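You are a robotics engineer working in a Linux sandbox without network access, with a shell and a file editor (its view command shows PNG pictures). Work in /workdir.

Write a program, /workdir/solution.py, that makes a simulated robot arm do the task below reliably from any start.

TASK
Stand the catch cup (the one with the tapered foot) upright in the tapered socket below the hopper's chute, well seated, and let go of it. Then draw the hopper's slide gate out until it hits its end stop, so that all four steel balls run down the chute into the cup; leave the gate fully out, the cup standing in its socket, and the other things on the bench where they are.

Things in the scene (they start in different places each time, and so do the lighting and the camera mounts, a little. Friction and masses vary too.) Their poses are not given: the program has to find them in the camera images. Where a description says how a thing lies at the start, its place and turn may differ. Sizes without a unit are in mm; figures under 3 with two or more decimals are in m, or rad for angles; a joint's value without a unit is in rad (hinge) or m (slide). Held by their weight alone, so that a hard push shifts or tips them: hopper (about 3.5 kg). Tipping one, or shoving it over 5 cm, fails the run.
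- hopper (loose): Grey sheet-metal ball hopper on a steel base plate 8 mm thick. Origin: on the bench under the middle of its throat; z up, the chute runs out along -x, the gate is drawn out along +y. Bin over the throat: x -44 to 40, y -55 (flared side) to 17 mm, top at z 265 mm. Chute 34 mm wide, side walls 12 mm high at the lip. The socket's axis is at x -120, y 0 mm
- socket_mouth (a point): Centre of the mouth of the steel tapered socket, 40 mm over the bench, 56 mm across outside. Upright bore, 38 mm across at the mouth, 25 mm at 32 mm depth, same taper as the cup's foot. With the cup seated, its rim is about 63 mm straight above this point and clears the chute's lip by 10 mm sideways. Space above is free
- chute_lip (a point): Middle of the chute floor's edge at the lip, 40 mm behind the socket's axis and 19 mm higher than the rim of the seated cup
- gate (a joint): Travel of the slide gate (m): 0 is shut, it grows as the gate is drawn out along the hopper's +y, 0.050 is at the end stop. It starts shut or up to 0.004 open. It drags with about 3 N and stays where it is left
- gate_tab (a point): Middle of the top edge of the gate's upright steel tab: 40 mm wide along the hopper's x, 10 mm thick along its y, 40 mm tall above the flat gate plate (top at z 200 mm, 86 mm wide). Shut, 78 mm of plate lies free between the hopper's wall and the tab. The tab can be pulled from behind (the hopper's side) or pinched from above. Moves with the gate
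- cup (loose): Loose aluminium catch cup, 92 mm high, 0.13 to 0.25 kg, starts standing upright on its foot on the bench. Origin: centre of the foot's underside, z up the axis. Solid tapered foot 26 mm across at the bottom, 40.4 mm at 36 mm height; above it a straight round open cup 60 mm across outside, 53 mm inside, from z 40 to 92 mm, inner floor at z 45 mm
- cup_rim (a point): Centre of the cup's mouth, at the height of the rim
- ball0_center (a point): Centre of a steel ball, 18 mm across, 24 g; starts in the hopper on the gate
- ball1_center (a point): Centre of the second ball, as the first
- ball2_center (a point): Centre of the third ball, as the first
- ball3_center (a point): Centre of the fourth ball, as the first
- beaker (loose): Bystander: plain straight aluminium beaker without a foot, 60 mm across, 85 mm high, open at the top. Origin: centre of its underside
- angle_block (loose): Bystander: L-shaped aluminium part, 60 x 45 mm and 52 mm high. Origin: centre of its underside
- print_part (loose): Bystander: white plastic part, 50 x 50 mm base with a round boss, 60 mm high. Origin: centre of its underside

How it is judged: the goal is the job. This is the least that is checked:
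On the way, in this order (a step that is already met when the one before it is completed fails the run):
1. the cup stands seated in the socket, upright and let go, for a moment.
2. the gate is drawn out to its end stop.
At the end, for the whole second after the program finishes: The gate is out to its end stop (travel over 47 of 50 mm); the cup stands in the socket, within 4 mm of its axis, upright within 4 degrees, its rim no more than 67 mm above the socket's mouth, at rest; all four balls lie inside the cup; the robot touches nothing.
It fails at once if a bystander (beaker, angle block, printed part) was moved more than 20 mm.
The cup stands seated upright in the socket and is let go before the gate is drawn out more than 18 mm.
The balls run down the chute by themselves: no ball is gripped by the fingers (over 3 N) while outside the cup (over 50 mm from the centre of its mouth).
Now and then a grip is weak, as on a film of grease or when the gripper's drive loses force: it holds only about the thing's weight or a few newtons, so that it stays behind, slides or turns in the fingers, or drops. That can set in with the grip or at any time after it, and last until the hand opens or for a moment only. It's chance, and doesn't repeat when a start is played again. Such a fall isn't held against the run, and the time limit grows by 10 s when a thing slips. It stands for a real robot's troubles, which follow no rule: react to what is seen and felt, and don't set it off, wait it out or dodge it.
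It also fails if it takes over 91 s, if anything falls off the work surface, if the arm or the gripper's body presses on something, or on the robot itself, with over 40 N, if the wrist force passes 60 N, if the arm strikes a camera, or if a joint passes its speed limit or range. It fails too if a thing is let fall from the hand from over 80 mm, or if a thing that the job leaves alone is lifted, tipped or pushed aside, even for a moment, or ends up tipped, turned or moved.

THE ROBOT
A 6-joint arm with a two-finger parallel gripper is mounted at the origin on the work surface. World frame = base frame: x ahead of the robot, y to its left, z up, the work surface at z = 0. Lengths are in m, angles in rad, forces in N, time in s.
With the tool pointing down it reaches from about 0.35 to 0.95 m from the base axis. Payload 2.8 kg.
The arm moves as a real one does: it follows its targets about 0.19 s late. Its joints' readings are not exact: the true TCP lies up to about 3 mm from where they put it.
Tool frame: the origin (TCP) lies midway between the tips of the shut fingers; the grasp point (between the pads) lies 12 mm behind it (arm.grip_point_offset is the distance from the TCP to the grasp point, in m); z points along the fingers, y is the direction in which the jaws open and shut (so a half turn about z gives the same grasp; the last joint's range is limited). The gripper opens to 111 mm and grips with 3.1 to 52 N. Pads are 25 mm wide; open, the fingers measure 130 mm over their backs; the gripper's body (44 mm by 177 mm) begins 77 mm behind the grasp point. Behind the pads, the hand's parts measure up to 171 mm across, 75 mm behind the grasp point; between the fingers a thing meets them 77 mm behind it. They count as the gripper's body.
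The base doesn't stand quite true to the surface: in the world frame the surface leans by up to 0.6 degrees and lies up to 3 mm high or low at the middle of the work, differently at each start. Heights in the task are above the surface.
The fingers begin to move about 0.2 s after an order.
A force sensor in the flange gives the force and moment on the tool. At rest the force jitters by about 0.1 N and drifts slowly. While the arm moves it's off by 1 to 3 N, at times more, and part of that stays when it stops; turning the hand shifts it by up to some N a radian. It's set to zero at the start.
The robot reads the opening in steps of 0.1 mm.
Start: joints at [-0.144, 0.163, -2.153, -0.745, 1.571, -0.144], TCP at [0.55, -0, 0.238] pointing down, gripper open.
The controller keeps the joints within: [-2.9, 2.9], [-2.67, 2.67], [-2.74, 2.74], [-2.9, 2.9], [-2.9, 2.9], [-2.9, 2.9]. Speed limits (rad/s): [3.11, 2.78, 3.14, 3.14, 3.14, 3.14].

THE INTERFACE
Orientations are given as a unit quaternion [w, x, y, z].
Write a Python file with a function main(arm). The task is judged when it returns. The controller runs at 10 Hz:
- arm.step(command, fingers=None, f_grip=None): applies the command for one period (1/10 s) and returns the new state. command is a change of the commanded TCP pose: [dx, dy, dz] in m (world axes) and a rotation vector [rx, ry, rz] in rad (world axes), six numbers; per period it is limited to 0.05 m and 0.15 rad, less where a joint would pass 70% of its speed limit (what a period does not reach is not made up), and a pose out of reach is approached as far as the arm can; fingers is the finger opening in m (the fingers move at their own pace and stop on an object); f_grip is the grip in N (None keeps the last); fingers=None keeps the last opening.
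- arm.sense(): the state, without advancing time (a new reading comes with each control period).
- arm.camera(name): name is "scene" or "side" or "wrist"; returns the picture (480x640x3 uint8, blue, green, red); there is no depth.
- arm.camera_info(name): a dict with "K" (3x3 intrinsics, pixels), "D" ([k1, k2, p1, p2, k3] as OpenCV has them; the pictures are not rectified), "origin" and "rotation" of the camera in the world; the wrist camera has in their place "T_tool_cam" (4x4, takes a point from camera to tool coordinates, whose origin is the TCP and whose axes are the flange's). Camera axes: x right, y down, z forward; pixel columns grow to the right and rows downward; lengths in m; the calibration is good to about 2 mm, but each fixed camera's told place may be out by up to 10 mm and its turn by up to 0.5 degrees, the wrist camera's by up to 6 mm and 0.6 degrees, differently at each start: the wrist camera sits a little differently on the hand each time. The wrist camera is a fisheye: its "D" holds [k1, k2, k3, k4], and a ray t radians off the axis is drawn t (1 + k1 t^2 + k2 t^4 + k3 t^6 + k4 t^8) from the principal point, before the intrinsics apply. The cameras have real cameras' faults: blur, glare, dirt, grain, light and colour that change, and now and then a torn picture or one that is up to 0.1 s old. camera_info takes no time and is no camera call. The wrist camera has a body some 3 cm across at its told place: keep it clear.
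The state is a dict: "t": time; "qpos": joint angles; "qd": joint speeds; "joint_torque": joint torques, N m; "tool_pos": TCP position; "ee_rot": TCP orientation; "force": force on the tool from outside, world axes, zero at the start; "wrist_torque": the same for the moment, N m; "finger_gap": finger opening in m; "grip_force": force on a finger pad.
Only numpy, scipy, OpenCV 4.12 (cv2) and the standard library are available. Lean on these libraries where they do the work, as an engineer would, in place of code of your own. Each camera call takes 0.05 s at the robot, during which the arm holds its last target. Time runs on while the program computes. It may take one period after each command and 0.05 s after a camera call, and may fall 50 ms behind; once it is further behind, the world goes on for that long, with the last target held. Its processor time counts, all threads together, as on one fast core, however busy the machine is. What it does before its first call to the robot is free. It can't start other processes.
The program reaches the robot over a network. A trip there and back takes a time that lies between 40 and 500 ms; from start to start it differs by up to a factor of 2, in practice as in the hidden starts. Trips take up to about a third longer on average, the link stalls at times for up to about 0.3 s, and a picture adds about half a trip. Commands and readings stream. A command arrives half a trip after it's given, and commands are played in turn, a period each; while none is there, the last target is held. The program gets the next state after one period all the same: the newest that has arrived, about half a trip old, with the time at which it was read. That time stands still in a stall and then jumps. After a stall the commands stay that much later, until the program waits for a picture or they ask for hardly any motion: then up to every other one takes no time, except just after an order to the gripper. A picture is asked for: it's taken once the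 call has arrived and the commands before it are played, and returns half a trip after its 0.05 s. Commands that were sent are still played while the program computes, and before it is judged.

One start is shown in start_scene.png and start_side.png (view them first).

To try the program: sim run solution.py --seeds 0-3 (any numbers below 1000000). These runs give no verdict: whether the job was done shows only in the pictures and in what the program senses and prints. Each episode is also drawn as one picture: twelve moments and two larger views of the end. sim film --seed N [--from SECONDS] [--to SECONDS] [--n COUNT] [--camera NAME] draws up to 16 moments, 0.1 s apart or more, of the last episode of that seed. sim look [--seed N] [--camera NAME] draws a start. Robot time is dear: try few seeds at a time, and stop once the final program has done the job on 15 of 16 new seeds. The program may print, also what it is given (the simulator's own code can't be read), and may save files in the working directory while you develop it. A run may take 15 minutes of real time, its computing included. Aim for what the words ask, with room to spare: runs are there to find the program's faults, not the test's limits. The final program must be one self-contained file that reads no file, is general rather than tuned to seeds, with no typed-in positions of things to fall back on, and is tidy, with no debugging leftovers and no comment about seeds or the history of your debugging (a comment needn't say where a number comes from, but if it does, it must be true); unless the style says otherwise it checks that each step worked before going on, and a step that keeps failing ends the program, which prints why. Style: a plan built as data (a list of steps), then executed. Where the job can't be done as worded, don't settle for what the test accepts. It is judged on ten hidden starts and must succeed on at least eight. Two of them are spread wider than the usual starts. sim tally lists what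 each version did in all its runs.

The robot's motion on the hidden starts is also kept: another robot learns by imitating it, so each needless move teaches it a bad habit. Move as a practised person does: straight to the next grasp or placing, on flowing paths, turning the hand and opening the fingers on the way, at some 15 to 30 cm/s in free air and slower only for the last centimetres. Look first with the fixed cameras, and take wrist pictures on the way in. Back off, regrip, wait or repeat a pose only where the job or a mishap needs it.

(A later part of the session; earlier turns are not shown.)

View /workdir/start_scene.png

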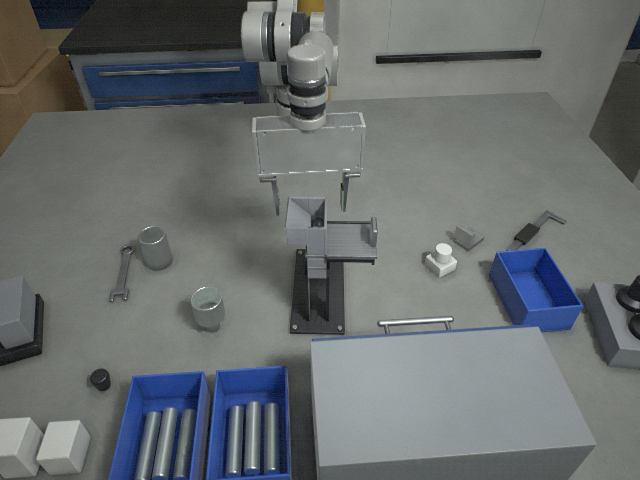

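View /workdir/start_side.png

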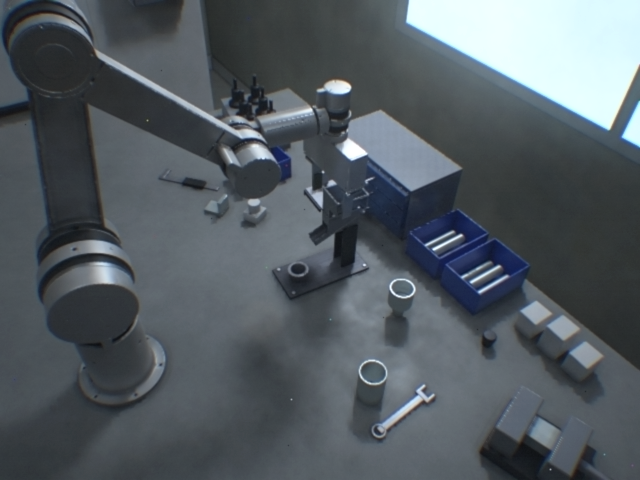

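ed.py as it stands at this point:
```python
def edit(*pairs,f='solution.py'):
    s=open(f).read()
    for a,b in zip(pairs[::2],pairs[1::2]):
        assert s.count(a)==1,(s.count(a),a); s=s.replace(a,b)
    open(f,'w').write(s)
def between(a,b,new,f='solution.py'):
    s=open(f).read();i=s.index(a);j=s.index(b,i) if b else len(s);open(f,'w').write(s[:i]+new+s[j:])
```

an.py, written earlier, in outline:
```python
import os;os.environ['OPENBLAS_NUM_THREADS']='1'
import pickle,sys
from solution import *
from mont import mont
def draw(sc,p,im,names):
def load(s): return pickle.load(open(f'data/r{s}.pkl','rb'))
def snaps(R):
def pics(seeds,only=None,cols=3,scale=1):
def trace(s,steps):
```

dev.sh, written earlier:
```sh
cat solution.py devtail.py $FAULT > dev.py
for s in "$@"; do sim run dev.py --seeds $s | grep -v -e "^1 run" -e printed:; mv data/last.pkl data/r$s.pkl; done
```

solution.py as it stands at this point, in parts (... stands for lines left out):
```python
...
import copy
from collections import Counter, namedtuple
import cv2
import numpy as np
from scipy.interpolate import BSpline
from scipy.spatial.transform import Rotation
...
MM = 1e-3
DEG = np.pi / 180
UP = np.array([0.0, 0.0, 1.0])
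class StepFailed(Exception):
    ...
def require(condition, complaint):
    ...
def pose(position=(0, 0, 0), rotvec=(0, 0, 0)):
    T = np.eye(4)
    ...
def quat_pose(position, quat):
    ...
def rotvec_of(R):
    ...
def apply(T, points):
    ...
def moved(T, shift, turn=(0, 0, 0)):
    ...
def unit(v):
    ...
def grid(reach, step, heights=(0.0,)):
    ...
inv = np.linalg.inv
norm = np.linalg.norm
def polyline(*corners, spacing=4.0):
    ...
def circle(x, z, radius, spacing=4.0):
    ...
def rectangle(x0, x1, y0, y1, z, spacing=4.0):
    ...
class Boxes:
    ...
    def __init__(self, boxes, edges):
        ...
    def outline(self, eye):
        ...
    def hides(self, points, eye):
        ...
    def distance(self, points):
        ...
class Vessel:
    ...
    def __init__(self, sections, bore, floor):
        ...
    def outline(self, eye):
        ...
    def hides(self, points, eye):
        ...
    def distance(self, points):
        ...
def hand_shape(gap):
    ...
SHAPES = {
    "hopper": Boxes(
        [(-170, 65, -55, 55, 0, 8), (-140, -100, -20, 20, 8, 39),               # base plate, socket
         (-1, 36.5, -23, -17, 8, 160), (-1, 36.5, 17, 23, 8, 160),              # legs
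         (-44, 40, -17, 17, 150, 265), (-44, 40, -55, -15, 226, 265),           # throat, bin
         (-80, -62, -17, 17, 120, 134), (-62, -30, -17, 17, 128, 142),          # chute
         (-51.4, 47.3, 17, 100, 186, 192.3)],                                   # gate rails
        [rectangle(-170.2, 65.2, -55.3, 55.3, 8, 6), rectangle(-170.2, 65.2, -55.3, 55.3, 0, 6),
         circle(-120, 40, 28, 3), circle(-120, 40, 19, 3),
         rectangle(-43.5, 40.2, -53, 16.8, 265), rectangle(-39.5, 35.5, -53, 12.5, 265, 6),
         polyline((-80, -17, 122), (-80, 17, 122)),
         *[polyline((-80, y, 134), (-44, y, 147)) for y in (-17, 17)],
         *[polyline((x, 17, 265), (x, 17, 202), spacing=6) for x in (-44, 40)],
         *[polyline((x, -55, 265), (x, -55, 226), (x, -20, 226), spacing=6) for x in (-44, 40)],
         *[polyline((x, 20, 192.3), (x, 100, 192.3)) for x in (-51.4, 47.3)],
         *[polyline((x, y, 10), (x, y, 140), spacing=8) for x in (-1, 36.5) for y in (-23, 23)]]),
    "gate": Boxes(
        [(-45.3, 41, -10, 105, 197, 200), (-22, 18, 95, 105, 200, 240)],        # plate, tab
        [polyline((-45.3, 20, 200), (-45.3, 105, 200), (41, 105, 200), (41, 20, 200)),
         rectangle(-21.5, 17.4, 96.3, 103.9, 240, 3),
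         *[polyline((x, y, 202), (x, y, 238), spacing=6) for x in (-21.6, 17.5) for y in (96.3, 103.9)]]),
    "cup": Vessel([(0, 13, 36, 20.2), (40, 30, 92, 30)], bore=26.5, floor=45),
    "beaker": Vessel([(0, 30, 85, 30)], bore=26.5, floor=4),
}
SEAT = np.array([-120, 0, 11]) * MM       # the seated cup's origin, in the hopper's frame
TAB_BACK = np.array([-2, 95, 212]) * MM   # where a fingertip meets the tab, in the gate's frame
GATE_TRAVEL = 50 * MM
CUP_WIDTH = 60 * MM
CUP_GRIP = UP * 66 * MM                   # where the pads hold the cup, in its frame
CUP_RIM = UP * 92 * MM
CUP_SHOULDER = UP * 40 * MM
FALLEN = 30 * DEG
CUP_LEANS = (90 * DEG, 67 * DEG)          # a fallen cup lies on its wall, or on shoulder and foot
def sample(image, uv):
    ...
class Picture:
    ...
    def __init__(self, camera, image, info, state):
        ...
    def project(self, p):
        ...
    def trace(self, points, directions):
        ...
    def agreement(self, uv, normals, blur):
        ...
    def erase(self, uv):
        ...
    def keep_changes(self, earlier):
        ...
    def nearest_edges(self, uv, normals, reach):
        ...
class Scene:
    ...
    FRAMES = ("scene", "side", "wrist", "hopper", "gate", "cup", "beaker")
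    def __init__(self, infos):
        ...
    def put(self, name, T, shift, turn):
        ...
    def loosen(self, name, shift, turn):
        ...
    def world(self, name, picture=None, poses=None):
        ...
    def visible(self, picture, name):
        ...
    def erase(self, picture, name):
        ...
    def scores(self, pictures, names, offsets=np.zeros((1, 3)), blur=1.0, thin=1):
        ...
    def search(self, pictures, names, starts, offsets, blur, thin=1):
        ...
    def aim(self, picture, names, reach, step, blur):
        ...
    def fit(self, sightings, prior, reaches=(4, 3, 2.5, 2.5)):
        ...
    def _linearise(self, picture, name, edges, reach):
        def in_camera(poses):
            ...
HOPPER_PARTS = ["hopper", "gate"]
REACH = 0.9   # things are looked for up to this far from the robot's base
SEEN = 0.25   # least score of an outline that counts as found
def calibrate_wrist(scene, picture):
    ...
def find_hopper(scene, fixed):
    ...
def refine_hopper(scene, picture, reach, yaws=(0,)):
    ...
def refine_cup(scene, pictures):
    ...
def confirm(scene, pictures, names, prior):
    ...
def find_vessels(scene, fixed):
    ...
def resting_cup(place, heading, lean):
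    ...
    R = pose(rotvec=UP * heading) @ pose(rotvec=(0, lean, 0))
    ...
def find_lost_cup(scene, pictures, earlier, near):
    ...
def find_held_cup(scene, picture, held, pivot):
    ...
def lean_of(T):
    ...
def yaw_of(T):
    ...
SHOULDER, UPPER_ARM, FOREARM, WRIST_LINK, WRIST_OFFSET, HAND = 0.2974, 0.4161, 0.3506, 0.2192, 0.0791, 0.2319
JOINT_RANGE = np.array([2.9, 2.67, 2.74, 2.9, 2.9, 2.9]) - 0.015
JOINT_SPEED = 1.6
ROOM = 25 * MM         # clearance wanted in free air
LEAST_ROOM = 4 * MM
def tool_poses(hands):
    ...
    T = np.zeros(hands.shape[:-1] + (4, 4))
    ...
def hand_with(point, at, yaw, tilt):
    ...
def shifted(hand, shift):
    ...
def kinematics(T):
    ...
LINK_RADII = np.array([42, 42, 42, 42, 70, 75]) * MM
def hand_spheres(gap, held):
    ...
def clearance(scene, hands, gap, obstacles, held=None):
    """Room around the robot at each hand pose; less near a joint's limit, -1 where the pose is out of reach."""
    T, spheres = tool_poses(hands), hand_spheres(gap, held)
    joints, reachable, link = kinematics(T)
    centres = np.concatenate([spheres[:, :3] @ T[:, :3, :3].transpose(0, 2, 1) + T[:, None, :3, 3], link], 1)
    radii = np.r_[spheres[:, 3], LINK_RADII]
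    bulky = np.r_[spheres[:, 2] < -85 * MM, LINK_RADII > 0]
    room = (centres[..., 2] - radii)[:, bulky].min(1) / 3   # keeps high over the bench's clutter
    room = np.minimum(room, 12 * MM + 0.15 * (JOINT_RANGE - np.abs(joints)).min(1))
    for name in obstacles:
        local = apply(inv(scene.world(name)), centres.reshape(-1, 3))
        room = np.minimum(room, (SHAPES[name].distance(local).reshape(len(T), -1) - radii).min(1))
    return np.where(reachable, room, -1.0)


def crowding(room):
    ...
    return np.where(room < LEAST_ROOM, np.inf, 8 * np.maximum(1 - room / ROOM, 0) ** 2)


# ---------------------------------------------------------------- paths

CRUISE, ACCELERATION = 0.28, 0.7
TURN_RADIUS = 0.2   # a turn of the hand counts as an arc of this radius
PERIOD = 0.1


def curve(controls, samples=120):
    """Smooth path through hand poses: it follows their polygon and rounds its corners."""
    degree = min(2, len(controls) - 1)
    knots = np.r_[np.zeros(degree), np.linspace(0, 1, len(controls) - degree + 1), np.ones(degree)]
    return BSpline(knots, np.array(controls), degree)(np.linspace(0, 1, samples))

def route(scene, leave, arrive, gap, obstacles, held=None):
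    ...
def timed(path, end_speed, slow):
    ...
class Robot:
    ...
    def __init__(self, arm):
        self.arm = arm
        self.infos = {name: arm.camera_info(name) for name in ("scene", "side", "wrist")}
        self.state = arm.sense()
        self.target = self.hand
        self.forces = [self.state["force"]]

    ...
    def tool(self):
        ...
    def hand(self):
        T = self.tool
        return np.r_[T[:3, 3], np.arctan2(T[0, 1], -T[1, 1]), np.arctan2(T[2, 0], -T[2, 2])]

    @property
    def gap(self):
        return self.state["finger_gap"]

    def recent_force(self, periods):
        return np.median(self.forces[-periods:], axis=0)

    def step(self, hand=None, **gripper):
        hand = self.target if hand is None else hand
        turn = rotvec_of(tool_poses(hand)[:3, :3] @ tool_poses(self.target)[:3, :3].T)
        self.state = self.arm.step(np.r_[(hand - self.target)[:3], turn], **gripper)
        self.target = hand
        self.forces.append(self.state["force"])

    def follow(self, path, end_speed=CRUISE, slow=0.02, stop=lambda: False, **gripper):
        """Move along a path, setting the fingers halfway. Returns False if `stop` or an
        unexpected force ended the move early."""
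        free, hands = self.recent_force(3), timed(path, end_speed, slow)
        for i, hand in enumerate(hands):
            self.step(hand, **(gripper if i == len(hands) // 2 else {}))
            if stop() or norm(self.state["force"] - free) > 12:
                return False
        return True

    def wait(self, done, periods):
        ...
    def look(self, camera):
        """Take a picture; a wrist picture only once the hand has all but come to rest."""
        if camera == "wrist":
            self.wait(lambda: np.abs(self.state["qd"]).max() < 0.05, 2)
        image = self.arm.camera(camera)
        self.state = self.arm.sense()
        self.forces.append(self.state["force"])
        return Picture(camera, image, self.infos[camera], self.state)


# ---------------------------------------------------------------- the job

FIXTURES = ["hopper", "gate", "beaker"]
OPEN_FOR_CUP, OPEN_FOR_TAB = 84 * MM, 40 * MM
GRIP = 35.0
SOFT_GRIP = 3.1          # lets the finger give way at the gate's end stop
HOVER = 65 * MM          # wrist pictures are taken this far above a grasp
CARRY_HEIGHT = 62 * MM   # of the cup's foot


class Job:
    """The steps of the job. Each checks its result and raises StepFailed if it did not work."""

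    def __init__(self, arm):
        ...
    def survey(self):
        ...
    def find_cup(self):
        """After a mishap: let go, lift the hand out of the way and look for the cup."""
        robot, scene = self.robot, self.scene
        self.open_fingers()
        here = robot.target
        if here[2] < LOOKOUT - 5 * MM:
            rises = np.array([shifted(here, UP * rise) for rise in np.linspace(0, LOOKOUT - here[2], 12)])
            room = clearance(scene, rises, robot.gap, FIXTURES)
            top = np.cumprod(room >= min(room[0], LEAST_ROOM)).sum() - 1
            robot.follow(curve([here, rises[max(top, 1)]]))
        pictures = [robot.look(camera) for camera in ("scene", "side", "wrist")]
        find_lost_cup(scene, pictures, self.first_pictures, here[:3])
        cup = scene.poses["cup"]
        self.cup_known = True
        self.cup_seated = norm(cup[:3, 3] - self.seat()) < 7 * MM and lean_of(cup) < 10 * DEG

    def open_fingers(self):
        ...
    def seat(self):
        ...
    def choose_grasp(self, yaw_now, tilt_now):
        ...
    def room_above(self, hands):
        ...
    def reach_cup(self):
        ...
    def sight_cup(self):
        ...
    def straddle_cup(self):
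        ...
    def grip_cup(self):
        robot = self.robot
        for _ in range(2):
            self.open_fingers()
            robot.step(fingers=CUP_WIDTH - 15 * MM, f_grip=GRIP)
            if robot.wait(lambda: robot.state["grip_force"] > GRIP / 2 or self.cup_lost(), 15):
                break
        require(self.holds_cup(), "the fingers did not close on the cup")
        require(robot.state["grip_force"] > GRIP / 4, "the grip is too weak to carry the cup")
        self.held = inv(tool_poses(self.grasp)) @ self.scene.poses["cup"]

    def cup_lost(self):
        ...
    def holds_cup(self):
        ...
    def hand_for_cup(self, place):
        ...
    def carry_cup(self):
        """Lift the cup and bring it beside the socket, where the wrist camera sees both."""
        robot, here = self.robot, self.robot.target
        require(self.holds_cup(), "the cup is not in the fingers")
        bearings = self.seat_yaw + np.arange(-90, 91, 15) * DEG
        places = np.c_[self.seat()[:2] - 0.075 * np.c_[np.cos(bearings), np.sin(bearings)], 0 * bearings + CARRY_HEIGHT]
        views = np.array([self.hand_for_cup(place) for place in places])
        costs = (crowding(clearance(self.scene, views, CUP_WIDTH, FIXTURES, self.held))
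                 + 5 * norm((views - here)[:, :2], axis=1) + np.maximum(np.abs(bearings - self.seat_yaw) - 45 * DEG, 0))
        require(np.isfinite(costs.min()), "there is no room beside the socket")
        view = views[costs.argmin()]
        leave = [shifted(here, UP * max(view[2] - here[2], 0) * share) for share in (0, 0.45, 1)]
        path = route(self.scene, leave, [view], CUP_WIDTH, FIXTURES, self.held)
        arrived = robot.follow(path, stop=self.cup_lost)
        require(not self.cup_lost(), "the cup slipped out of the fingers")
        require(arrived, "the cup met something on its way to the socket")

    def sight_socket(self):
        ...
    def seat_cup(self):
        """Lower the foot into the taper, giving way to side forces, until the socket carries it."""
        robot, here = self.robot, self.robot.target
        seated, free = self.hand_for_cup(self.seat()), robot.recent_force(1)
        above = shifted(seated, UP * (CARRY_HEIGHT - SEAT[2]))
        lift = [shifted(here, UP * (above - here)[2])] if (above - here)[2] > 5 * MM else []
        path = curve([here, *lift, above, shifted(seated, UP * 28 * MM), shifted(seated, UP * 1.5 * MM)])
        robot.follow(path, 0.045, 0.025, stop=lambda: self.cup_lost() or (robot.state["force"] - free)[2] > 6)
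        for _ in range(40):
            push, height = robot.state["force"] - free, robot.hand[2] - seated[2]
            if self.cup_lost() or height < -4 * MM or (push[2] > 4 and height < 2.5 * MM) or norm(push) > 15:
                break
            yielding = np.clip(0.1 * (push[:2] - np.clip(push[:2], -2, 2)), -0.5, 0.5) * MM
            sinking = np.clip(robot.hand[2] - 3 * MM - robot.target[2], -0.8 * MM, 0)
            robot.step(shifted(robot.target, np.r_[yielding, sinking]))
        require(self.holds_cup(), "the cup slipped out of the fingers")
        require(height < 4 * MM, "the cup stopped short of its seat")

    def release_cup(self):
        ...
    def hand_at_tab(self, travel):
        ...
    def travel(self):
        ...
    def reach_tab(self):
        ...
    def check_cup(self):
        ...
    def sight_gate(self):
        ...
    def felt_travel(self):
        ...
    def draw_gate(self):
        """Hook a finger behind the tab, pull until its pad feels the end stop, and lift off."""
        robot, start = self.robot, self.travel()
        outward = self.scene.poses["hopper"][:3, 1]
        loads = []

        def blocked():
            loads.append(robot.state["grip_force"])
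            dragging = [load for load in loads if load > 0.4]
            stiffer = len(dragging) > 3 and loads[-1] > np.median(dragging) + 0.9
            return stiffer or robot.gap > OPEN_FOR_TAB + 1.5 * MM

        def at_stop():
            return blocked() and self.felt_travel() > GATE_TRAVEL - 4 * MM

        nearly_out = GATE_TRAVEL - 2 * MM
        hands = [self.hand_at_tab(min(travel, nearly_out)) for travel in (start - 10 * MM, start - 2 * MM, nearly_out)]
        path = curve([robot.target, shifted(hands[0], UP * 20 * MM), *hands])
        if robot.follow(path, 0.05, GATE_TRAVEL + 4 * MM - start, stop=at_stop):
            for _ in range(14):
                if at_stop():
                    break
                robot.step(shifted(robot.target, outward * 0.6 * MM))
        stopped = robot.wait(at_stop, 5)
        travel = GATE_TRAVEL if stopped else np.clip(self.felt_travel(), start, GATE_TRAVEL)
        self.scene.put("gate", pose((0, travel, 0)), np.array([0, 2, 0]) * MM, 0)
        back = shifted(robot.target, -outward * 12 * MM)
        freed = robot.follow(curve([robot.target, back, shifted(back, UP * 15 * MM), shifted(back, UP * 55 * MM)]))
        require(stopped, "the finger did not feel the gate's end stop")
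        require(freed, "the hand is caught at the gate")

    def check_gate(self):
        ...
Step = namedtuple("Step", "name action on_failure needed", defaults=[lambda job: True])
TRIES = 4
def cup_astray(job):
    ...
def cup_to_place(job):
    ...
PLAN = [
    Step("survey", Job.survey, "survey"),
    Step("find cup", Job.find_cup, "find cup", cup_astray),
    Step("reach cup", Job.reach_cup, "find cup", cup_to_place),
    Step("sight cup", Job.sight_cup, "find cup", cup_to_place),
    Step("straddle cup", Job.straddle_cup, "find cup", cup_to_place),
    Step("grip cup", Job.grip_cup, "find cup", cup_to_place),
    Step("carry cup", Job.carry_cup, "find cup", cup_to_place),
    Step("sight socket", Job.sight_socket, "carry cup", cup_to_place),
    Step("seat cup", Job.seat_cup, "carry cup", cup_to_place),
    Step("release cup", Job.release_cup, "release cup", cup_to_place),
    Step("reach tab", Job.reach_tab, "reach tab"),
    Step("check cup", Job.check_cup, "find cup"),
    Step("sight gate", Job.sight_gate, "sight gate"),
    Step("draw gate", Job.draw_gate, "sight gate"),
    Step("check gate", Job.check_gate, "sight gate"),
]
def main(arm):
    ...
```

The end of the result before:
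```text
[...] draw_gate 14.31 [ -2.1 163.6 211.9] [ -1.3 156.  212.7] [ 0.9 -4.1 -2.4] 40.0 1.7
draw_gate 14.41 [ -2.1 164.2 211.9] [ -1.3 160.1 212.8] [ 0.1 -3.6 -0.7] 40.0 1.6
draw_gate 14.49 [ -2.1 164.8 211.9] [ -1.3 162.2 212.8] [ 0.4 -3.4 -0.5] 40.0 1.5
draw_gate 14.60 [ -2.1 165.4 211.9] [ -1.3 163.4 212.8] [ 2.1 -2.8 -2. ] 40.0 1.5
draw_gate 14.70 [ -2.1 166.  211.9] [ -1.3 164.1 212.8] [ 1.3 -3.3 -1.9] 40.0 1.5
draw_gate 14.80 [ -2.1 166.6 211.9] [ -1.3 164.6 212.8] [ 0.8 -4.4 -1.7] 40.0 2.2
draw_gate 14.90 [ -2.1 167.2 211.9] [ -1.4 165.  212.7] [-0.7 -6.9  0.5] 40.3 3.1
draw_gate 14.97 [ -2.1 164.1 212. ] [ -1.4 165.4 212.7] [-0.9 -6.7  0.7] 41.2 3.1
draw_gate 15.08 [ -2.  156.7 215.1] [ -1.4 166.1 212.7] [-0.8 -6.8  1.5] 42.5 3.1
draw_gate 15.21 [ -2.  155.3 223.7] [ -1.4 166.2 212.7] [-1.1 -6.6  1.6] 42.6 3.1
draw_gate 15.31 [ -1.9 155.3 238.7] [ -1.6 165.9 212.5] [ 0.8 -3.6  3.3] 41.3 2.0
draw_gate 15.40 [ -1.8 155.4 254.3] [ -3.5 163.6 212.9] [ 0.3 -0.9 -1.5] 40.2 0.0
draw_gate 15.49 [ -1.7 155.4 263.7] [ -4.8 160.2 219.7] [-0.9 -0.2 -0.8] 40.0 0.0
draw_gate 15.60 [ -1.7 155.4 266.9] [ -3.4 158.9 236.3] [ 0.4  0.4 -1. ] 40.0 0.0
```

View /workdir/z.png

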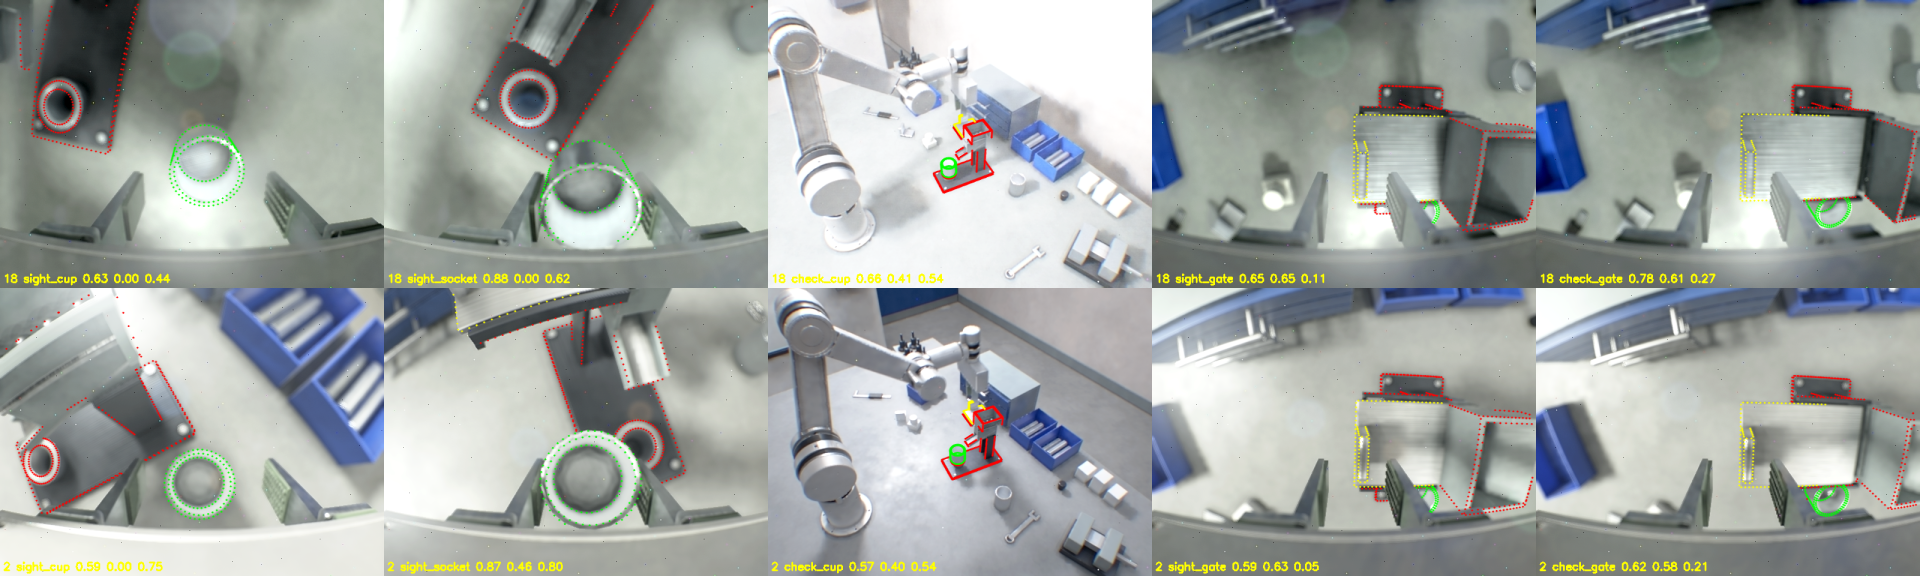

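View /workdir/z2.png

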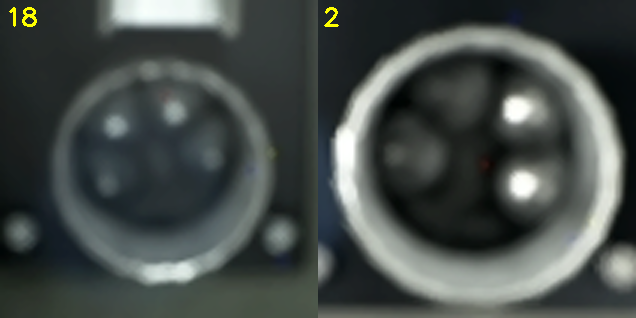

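```bash
cd /workdir; python3 - <<'E'
from ed import *
between("    def recent_force","    def step","")
s=open('solution.py').read().replace('''        self.forces.append(self.state["force"])\n''','').replace('''        self.forces = [self.state["force"]]\n''','');open('solution.py','w').write(s)
edit("free, hands = self.recent_force(3),",'free, hands = self.state["force"],','''if stop() or norm(self.state["force"] - free) > 12:''','''if stop() or min(norm(self.state["force"] - free), norm(self.state["force"])) > BUMP:''',
"robot.recent_force(1)",'robot.state["force"]',"PERIOD = 0.1\n","PERIOD = 0.1\nBUMP = 12.0         # a force that ends a move\n",
"CARRY_HEIGHT = 62","LOOKOUT = 0.2            # height of the TCP while the cameras look for a lost cup\nCARRY_HEIGHT = 62",
"12 * MM + 0.15 *","16 * MM + 0.12 *","+ 5 * norm((views","+ 10 * norm((views","shifted(seated, UP * 1.5 * MM)]","seated]","push[2] > 4 and","push[2] > 3 and",
'''        if camera == "wrist":
            self.wait(lambda: np.abs(self.state["qd"]).max() < 0.05, 2)
        image = self.arm.camera(camera)
        self.state = self.arm.sense()
''','''        def steady():
            return camera != "wrist" or np.abs(self.state["qd"]).max() < 0.06

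        self.wait(steady, 2)
        for _ in range(3):
            image = self.arm.camera(camera)
            self.state = self.arm.sense()
            if steady():
                break
''',"""        loads = []

""","""        loads = []
        if robot.gap > OPEN_FOR_TAB + 1 * MM:
            robot.step(fingers=OPEN_FOR_TAB)
            robot.wait(lambda: robot.gap < OPEN_FOR_TAB + 1 * MM, 10)

""","""        require(stopped, "the finger did not feel the gate's end stop")
""","""        if not stopped:
            robot.step(fingers=OPEN_FOR_CUP, f_grip=2 * SOFT_GRIP)
            raise StepFailed("the finger did not feel the gate's end stop")
""","loads[-1] > np.median(dragging) + 0.9","loads[-1] > min(np.median(dragging) + 0.9, SOFT_GRIP)")
edit("""        if robot.gap > OPEN_FOR_TAB + 1 * MM:
            robot.step(fingers=OPEN_FOR_TAB)
""","""        if robot.gap > OPEN_FOR_TAB + 1 * MM:   # a second pull, with a firmer finger
            robot.step(fingers=OPEN_FOR_TAB, f_grip=2 * SOFT_GRIP)
""","            robot.step(fingers=OPEN_FOR_CUP, f_grip=2 * SOFT_GRIP)\n","            self.open_fingers()\n")
for name,a,b in(('stay',0,7),('drop',6,10),('late',9,13)):
    open(f'f_{name}.py','w').write(f'''
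def FAULT(s,c,k):
    if CUR[0]=='carry_cup' or 0<s.n<={b}:
        if s.n=={a}:k=dict(fingers=.063)
        if s.n=={b}:k=dict(fingers=.045)
        s.n+=1
    return c,k
''')
E
python3 off.py | cut -c1-170; FAULT=f_stay.py bash dev.sh 7; FAULT=f_drop.py bash dev.sh 11 13; python3 -c "
from an import *
audit([7,11,13]);pics([7,11,13],['find_cup'])"
```

View /workdir/z.png

```text
0 0.76 [ 466. -344.] [ 574. -300.] [ 0. 10.] 14 [0.03s room 15 len 431/388] [0.01s room 19 len 253/253] FAIL the fingers did not open
1 0.73 [ 645. -210.] [ 423. -332.] [10. 16.] -11 [0.04s room 12 len 356/274] [0.01s room 23 len 217/217] FAIL the fingers did not open
2 0.72 [ 611. -200.] [ 497. -313.] [50. 24.] 1 [0.08s room 13 len 403/258] [0.01s room 18 len 161/160] FAIL the fingers did not open
3 0.72 [ 489. -222.] [ 647. -288.] [10. 10.] 22 [0.02s room 15 len 329/280] [0.01s room 21 len 174/174] FAIL the fingers did not open
4 0.70 [ 518. -246.] [ 663. -271.] [-10.  16.] 1 [0.01s room 13 len 317/293] [0.01s room 23 len 185/185] FAIL the fingers did not open
5 0.69 [ 566. -248.] [ 428. -306.] [10. 10.] 23 [0.02s room 16 len 344/296] [0.02s room 18 len 266/257] FAIL the fingers did not open
6 0.71 [ 491. -215.] [ 386. -197.] [ 0. 16.] 1 [0.01s room 47 len 258/250] [0.01s room 33 len 135/135] FAIL the fingers did not open
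7 0.70 [ 464. -189.] [ 565. -276.] [ 0. 16.] 6 [0.01s room 35 len 244/236] [0.01s room 32 len 111/111] FAIL the fingers did not open
8 0.71 [ 647. -172.] [ 418. -264.] [10. 10.] 15 [0.01s room 14 len 290/252] [0.01s room 22 len 247/247] FAIL the fingers did not open
9 0.69 [ 529. -400.] [ 646. -260.] [10. 16.] -5 [0.01s room 39 len 424/416] [0.01s room 32 len 313/313] FAIL the fingers did not open
10 0.72 [ 614. -304.] [ 438. -289.] [-10.  16.] -1 [0.02s room 12 len 389/346] [0.01s room 22 len 296/295] FAIL the fingers did not open
11 0.70 [ 550. -324.] [ 442. -314.] [10. 16.] -7 [0.01s room 34 len 354/345] [0.01s room 30 len 280/280] FAIL the fingers did not open
12 0.69 [ 429. -382.] [ 620. -260.] [ 0. 16.] 8 [0.01s room 22 len 425/416] [0.01s room 23 len 411/411] FAIL the fingers did not open
13 0.70 [ 660. -250.] [ 438. -281.] [ 0. 16.] 5 [0.05s room 13 len 402/313] [0.02s room 21 len 242/237] FAIL the fingers did not open
14 0.68 [ 380. -320.] [ 640. -259.] [10. 16.] -8 [0.01s room 38 len 387/379] [0.01s room 37 len 199/199] FAIL the fingers did not open
15 0.68 [ 412. -184.] [ 610. -254.] [10. 10.] 23 [0.01s room 25 len 267/259] [0.01s room 24 len 172/172] FAIL the fingers did not open
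16 0.70 [ 495. -227.] [ 464. -328.] [-10.  16.] -9 [0.01s room 37 len 269/260] [0.01s room 28 len 75/75] FAIL the fingers did not open
17 0.70 [ 519. -176.] [ 433. -362.] [ 0. 16.] 1 [0.01s room 39 len 223/216] [0.01s room 27 len 107/107] FAIL the fingers did not open
18 0.68 [ 378. -188.] [ 608. -254.] [20.  5.] 32 [0.01s room 16 len 336/300] [0.01s room 16 len 90/90] FAIL the fingers did not open
19 0.70 [ 630. -338.] [ 470. -294.] [10. 16.] -1 [0.12s room 16 len 469/366] [0.05s room 26 len 298/257] FAIL the fingers did not open
20 0.70 [ 622. -342.] [ 402. -304.] [ 0. 16.] -5 [0.04s room 26 len 400/369] [0.01s room 29 len 246/246] FAIL the fingers did not open
21 0.74 [ 314. -316.] [ 631. -319.] [10. 16.] 1 [0.01s room 23 len 417/409] [0.04s room 22 len 392/376] FAIL the fingers did not open
22 0.72 [ 649. -258.] [ 459. -302.] [10. 16.] 0 [0.06s room 17 len 361/302] [0.01s room 25 len 237/237] FAIL the fingers did not open
23 0.69 [ 452. -192.] [ 615. -306.] [-10.  16.] 0 [0.01s room 30 len 252/244] [0.01s room 28 len 174/174] FAIL the fingers did not open
0.00033738010453776557
seed 7: ran (23.95 s, 1.01 s of it while the program computed)
  peaks (forces smoothed over 0.04 s; joint_speed as a share of its limit): {'wrist_N': 15.78, 'joint_speed': 0.46}
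    0.5 survey qd 0.001 hop [663.2 -40.8   0.4] [ 0.2  0.1 -5.8] gate 1.4 cup [ 466. -189.    0.] 0
    2.7 reach_cup [ 0. 16.] 0
    3.1 sight_cup qd 0.044 hop [663.2 -40.8   0.6] [ 0.2  0.1 -5.8] gate 1.4 cup [ 463.8 -190.    -1.9] 0
    4.5 grip_cup  held [-18.2   0.   51.9] [15.8 -0. ]
    'carry cup' failed: the cup slipped out of the fingers. Going on from 'find cup'.
    7.5 find_cup qd 0.021 hop [663.2 -40.8   0.6] [ 0.2  0.1 -5.8] gate 1.4 cup [ 465.8 -192.    -1.9] 0
    8.6 reach_cup [ 0. 16.] 0
    9.0 sight_cup qd 0.034 hop [663.2 -40.8   0.6] [ 0.2  0.1 -5.8] gate 1.4 cup [ 465.8 -191.7   -1.8] 1
    10.4 grip_cup  held [-18.    0.6  52. ] [15.6 -0.5]
    12.1 sight_socket qd 0.050 hop [662.7 -38.3   2.4] [ 0.1  0.1 -5.9] gate 1.3 cup [ 465.8 -191.7   -1.8] 1 held [-19.6  -0.7  52.7] [15.8  0.4]
    14.6 seat_cup 
    16.8 check_cup qd 0.281 hop [662.7 -38.3   2.4] [ 0.1  0.1 -5.9] gate 1.3 cup [543.4 -25.9  13.7] 0
    17.2 sight_gate qd 0.011 hop [663.4 -39.4   2.2] [ 0.3  0.3 -6.2] gate 1.2
    20.5 check_gate qd 0.020 hop [662.7 -39.3   1.8] [ 0.3  0.4 -6.2] gate 50.4
    Done: the cup is seated and the gate is out at its end stop.
    end t 20.5
seed 7 drawn, picture: /workdir/pics/film_30_7.png
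seed 11: ran (30.69 s, 2.66 s of it while the program computed)
  peaks (forces smoothed over 0.04 s; joint_speed as a share of its limit): {'wrist_N': 12.22, 'joint_speed': 0.5}
    0.5 survey qd 0.001 hop [644.   45.7  -1. ] [-0.1  0.1 17.2] gate 1.7 cup [ 549.5 -324.    -3. ] 0
    3.1 reach_cup [10. 16.] 10
    3.6 sight_cup qd 0.015 hop [644.   45.8  -1. ] [-0.1  0.1 17.2] gate 1.7 cup [ 550.8 -325.3   -3.1] 0
    5.1 grip_cup  held [-18.2   0.   51.9] [15.8 -0. ]
    'carry cup' failed: the cup slipped out of the fingers. Going on from 'find cup'.
    8.9 find_cup qd 0.019 hop [644.   45.8  -1. ] [-0.1  0.1 17.2] gate 1.7 cup [ 532.9 -265.5   12. ] 67
    12.5 reach_cup [113. -28.] 30
    13.1 sight_cup qd 0.026 hop [644.   45.8  -0.9] [-0.1  0.1 17.2] gate 1.7 cup [ 530.8 -263.8    9.7] 66
    14.6 grip_cup  held [-40.6   0.   40.5] [35.3 -0. ]
    17.6 sight_socket qd 0.056 hop [644.3  45.9  -1.1] [-0.2  0.  17.2] gate 1.7 cup [ 530.8 -263.8    9.7] 66 held [-44.6   0.7  45.9] [35.8 -0.4]
    20.8 seat_cup 
    23.4 check_cup qd 0.512 hop [644.3  45.9  -1.1] [-0.2  0.  17.2] gate 1.7 cup [529.6  10.5  10.1] 0
    23.8 sight_gate qd 0.013 hop [644.9  46.8  -2.3] [-0.2 -0.2 17.2] gate 1.7
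    27.2 check_gate qd 0.032 hop [644.9  45.6  -2.9] [-0.1 -0.3 17.3] gate 49.5
    Done: the cup is seated and the gate is out at its end stop.
    end t 27.2
seed 11 drawn, picture: /workdir/pics/film_31_11.png
seed 13: ran (26.53 s, 8.49 s of it while the program computed)
  peaks (forces smoothed over 0.04 s; joint_speed as a share of its limit): {'wrist_N': 3.19, 'joint_speed': 0.34}
    0.8 survey qd 0.002 hop [615.5 -37.6  -1.1] [ 0.2  0.3 -5. ] gate 1.0 cup [ 659.5 -250.5    3. ] 0
    3.8 reach_cup [ 0. 16.] 0
    4.3 sight_cup qd 0.025 hop [615.5 -37.6  -1. ] [ 0.2  0.3 -5. ] gate 1.0 cup [ 659.7 -251.2    1.4] 0
    5.8 grip_cup  held [-18.1  -0.   52. ] [15.7  0. ]
    8.0 sight_socket qd 0.032 hop [615.5 -37.6  -1. ] [ 0.2  0.3 -5. ] gate 1.0 cup [ 659.7 -251.2    1.4] 0 held [-18.1  -0.   52. ] [15.7  0. ]
    'sight socket' failed: the cup slipped out of the fingers. Going on from 'carry cup'.
    'carry cup' failed: the cup is not in the fingers. Going on from 'find cup'.
    10.2 find_cup qd 0.012 hop [615.5 -37.6  -1. ] [ 0.2  0.3 -5. ] gate 1.0 cup [ 539.1 -154.5   18. ] 67
    13.8 reach_cup [-100.  -28.] 20
    14.9 sight_cup qd 0.001 hop [615.5 -37.6  -1. ] [ 0.2  0.3 -5. ] gate 1.0 cup [ 539.1 -154.5   18. ] 67
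    'sight cup' failed: the scene camera does not show the cup where it should be. Going on from 'find cup'.
    16.6 find_cup qd 0.004 hop [615.5 -37.6  -1. ] [ 0.2  0.3 -5. ] gate 1.0 cup [ 539.1 -154.5   18. ] 67
    'find cup' failed: the cameras do not show where the cup went. Going on from 'find cup'.
    19.0 find_cup qd 0.001 hop [615.5 -37.6  -1. ] [ 0.2  0.3 -5. ] gate 1.0 cup [ 539.1 -154.5   18. ] 67
    'find cup' failed: the cameras do not show where the cup went. Going on from 'find cup'.
    21.3 find_cup qd 0.001 hop [615.5 -37.6  -1. ] [ 0.2  0.3 -5. ] gate 1.0 cup [ 539.1 -154.5   18. ] 67
    'find cup' failed: the cameras do not show where the cup went. Going on from 'find cup'.
    23.7 find_cup qd 0.000 hop [615.5 -37.6  -1. ] [ 0.2  0.3 -5. ] gate 1.0 cup [ 539.1 -154.5   18. ] 67
    Giving up: 'find cup' failed 4 times, last because the cameras do not show where the cup went.
    end t 23.7
seed 13 drawn, picture: /workdir/pics/film_32_13.png
7 rim-mouth [ 0.4 -0.8 62.5] lean 0.9 pad max 3.1 drag 1.7 gap max 41.1 seat F [ 7.8  5.  15.1]
11 rim-mouth [-0.8 -0.2 61.8] lean 0.1 pad max 3.1 drag 1.7 gap max 41.6 seat F [ 3.4  3.8 10.8]
```

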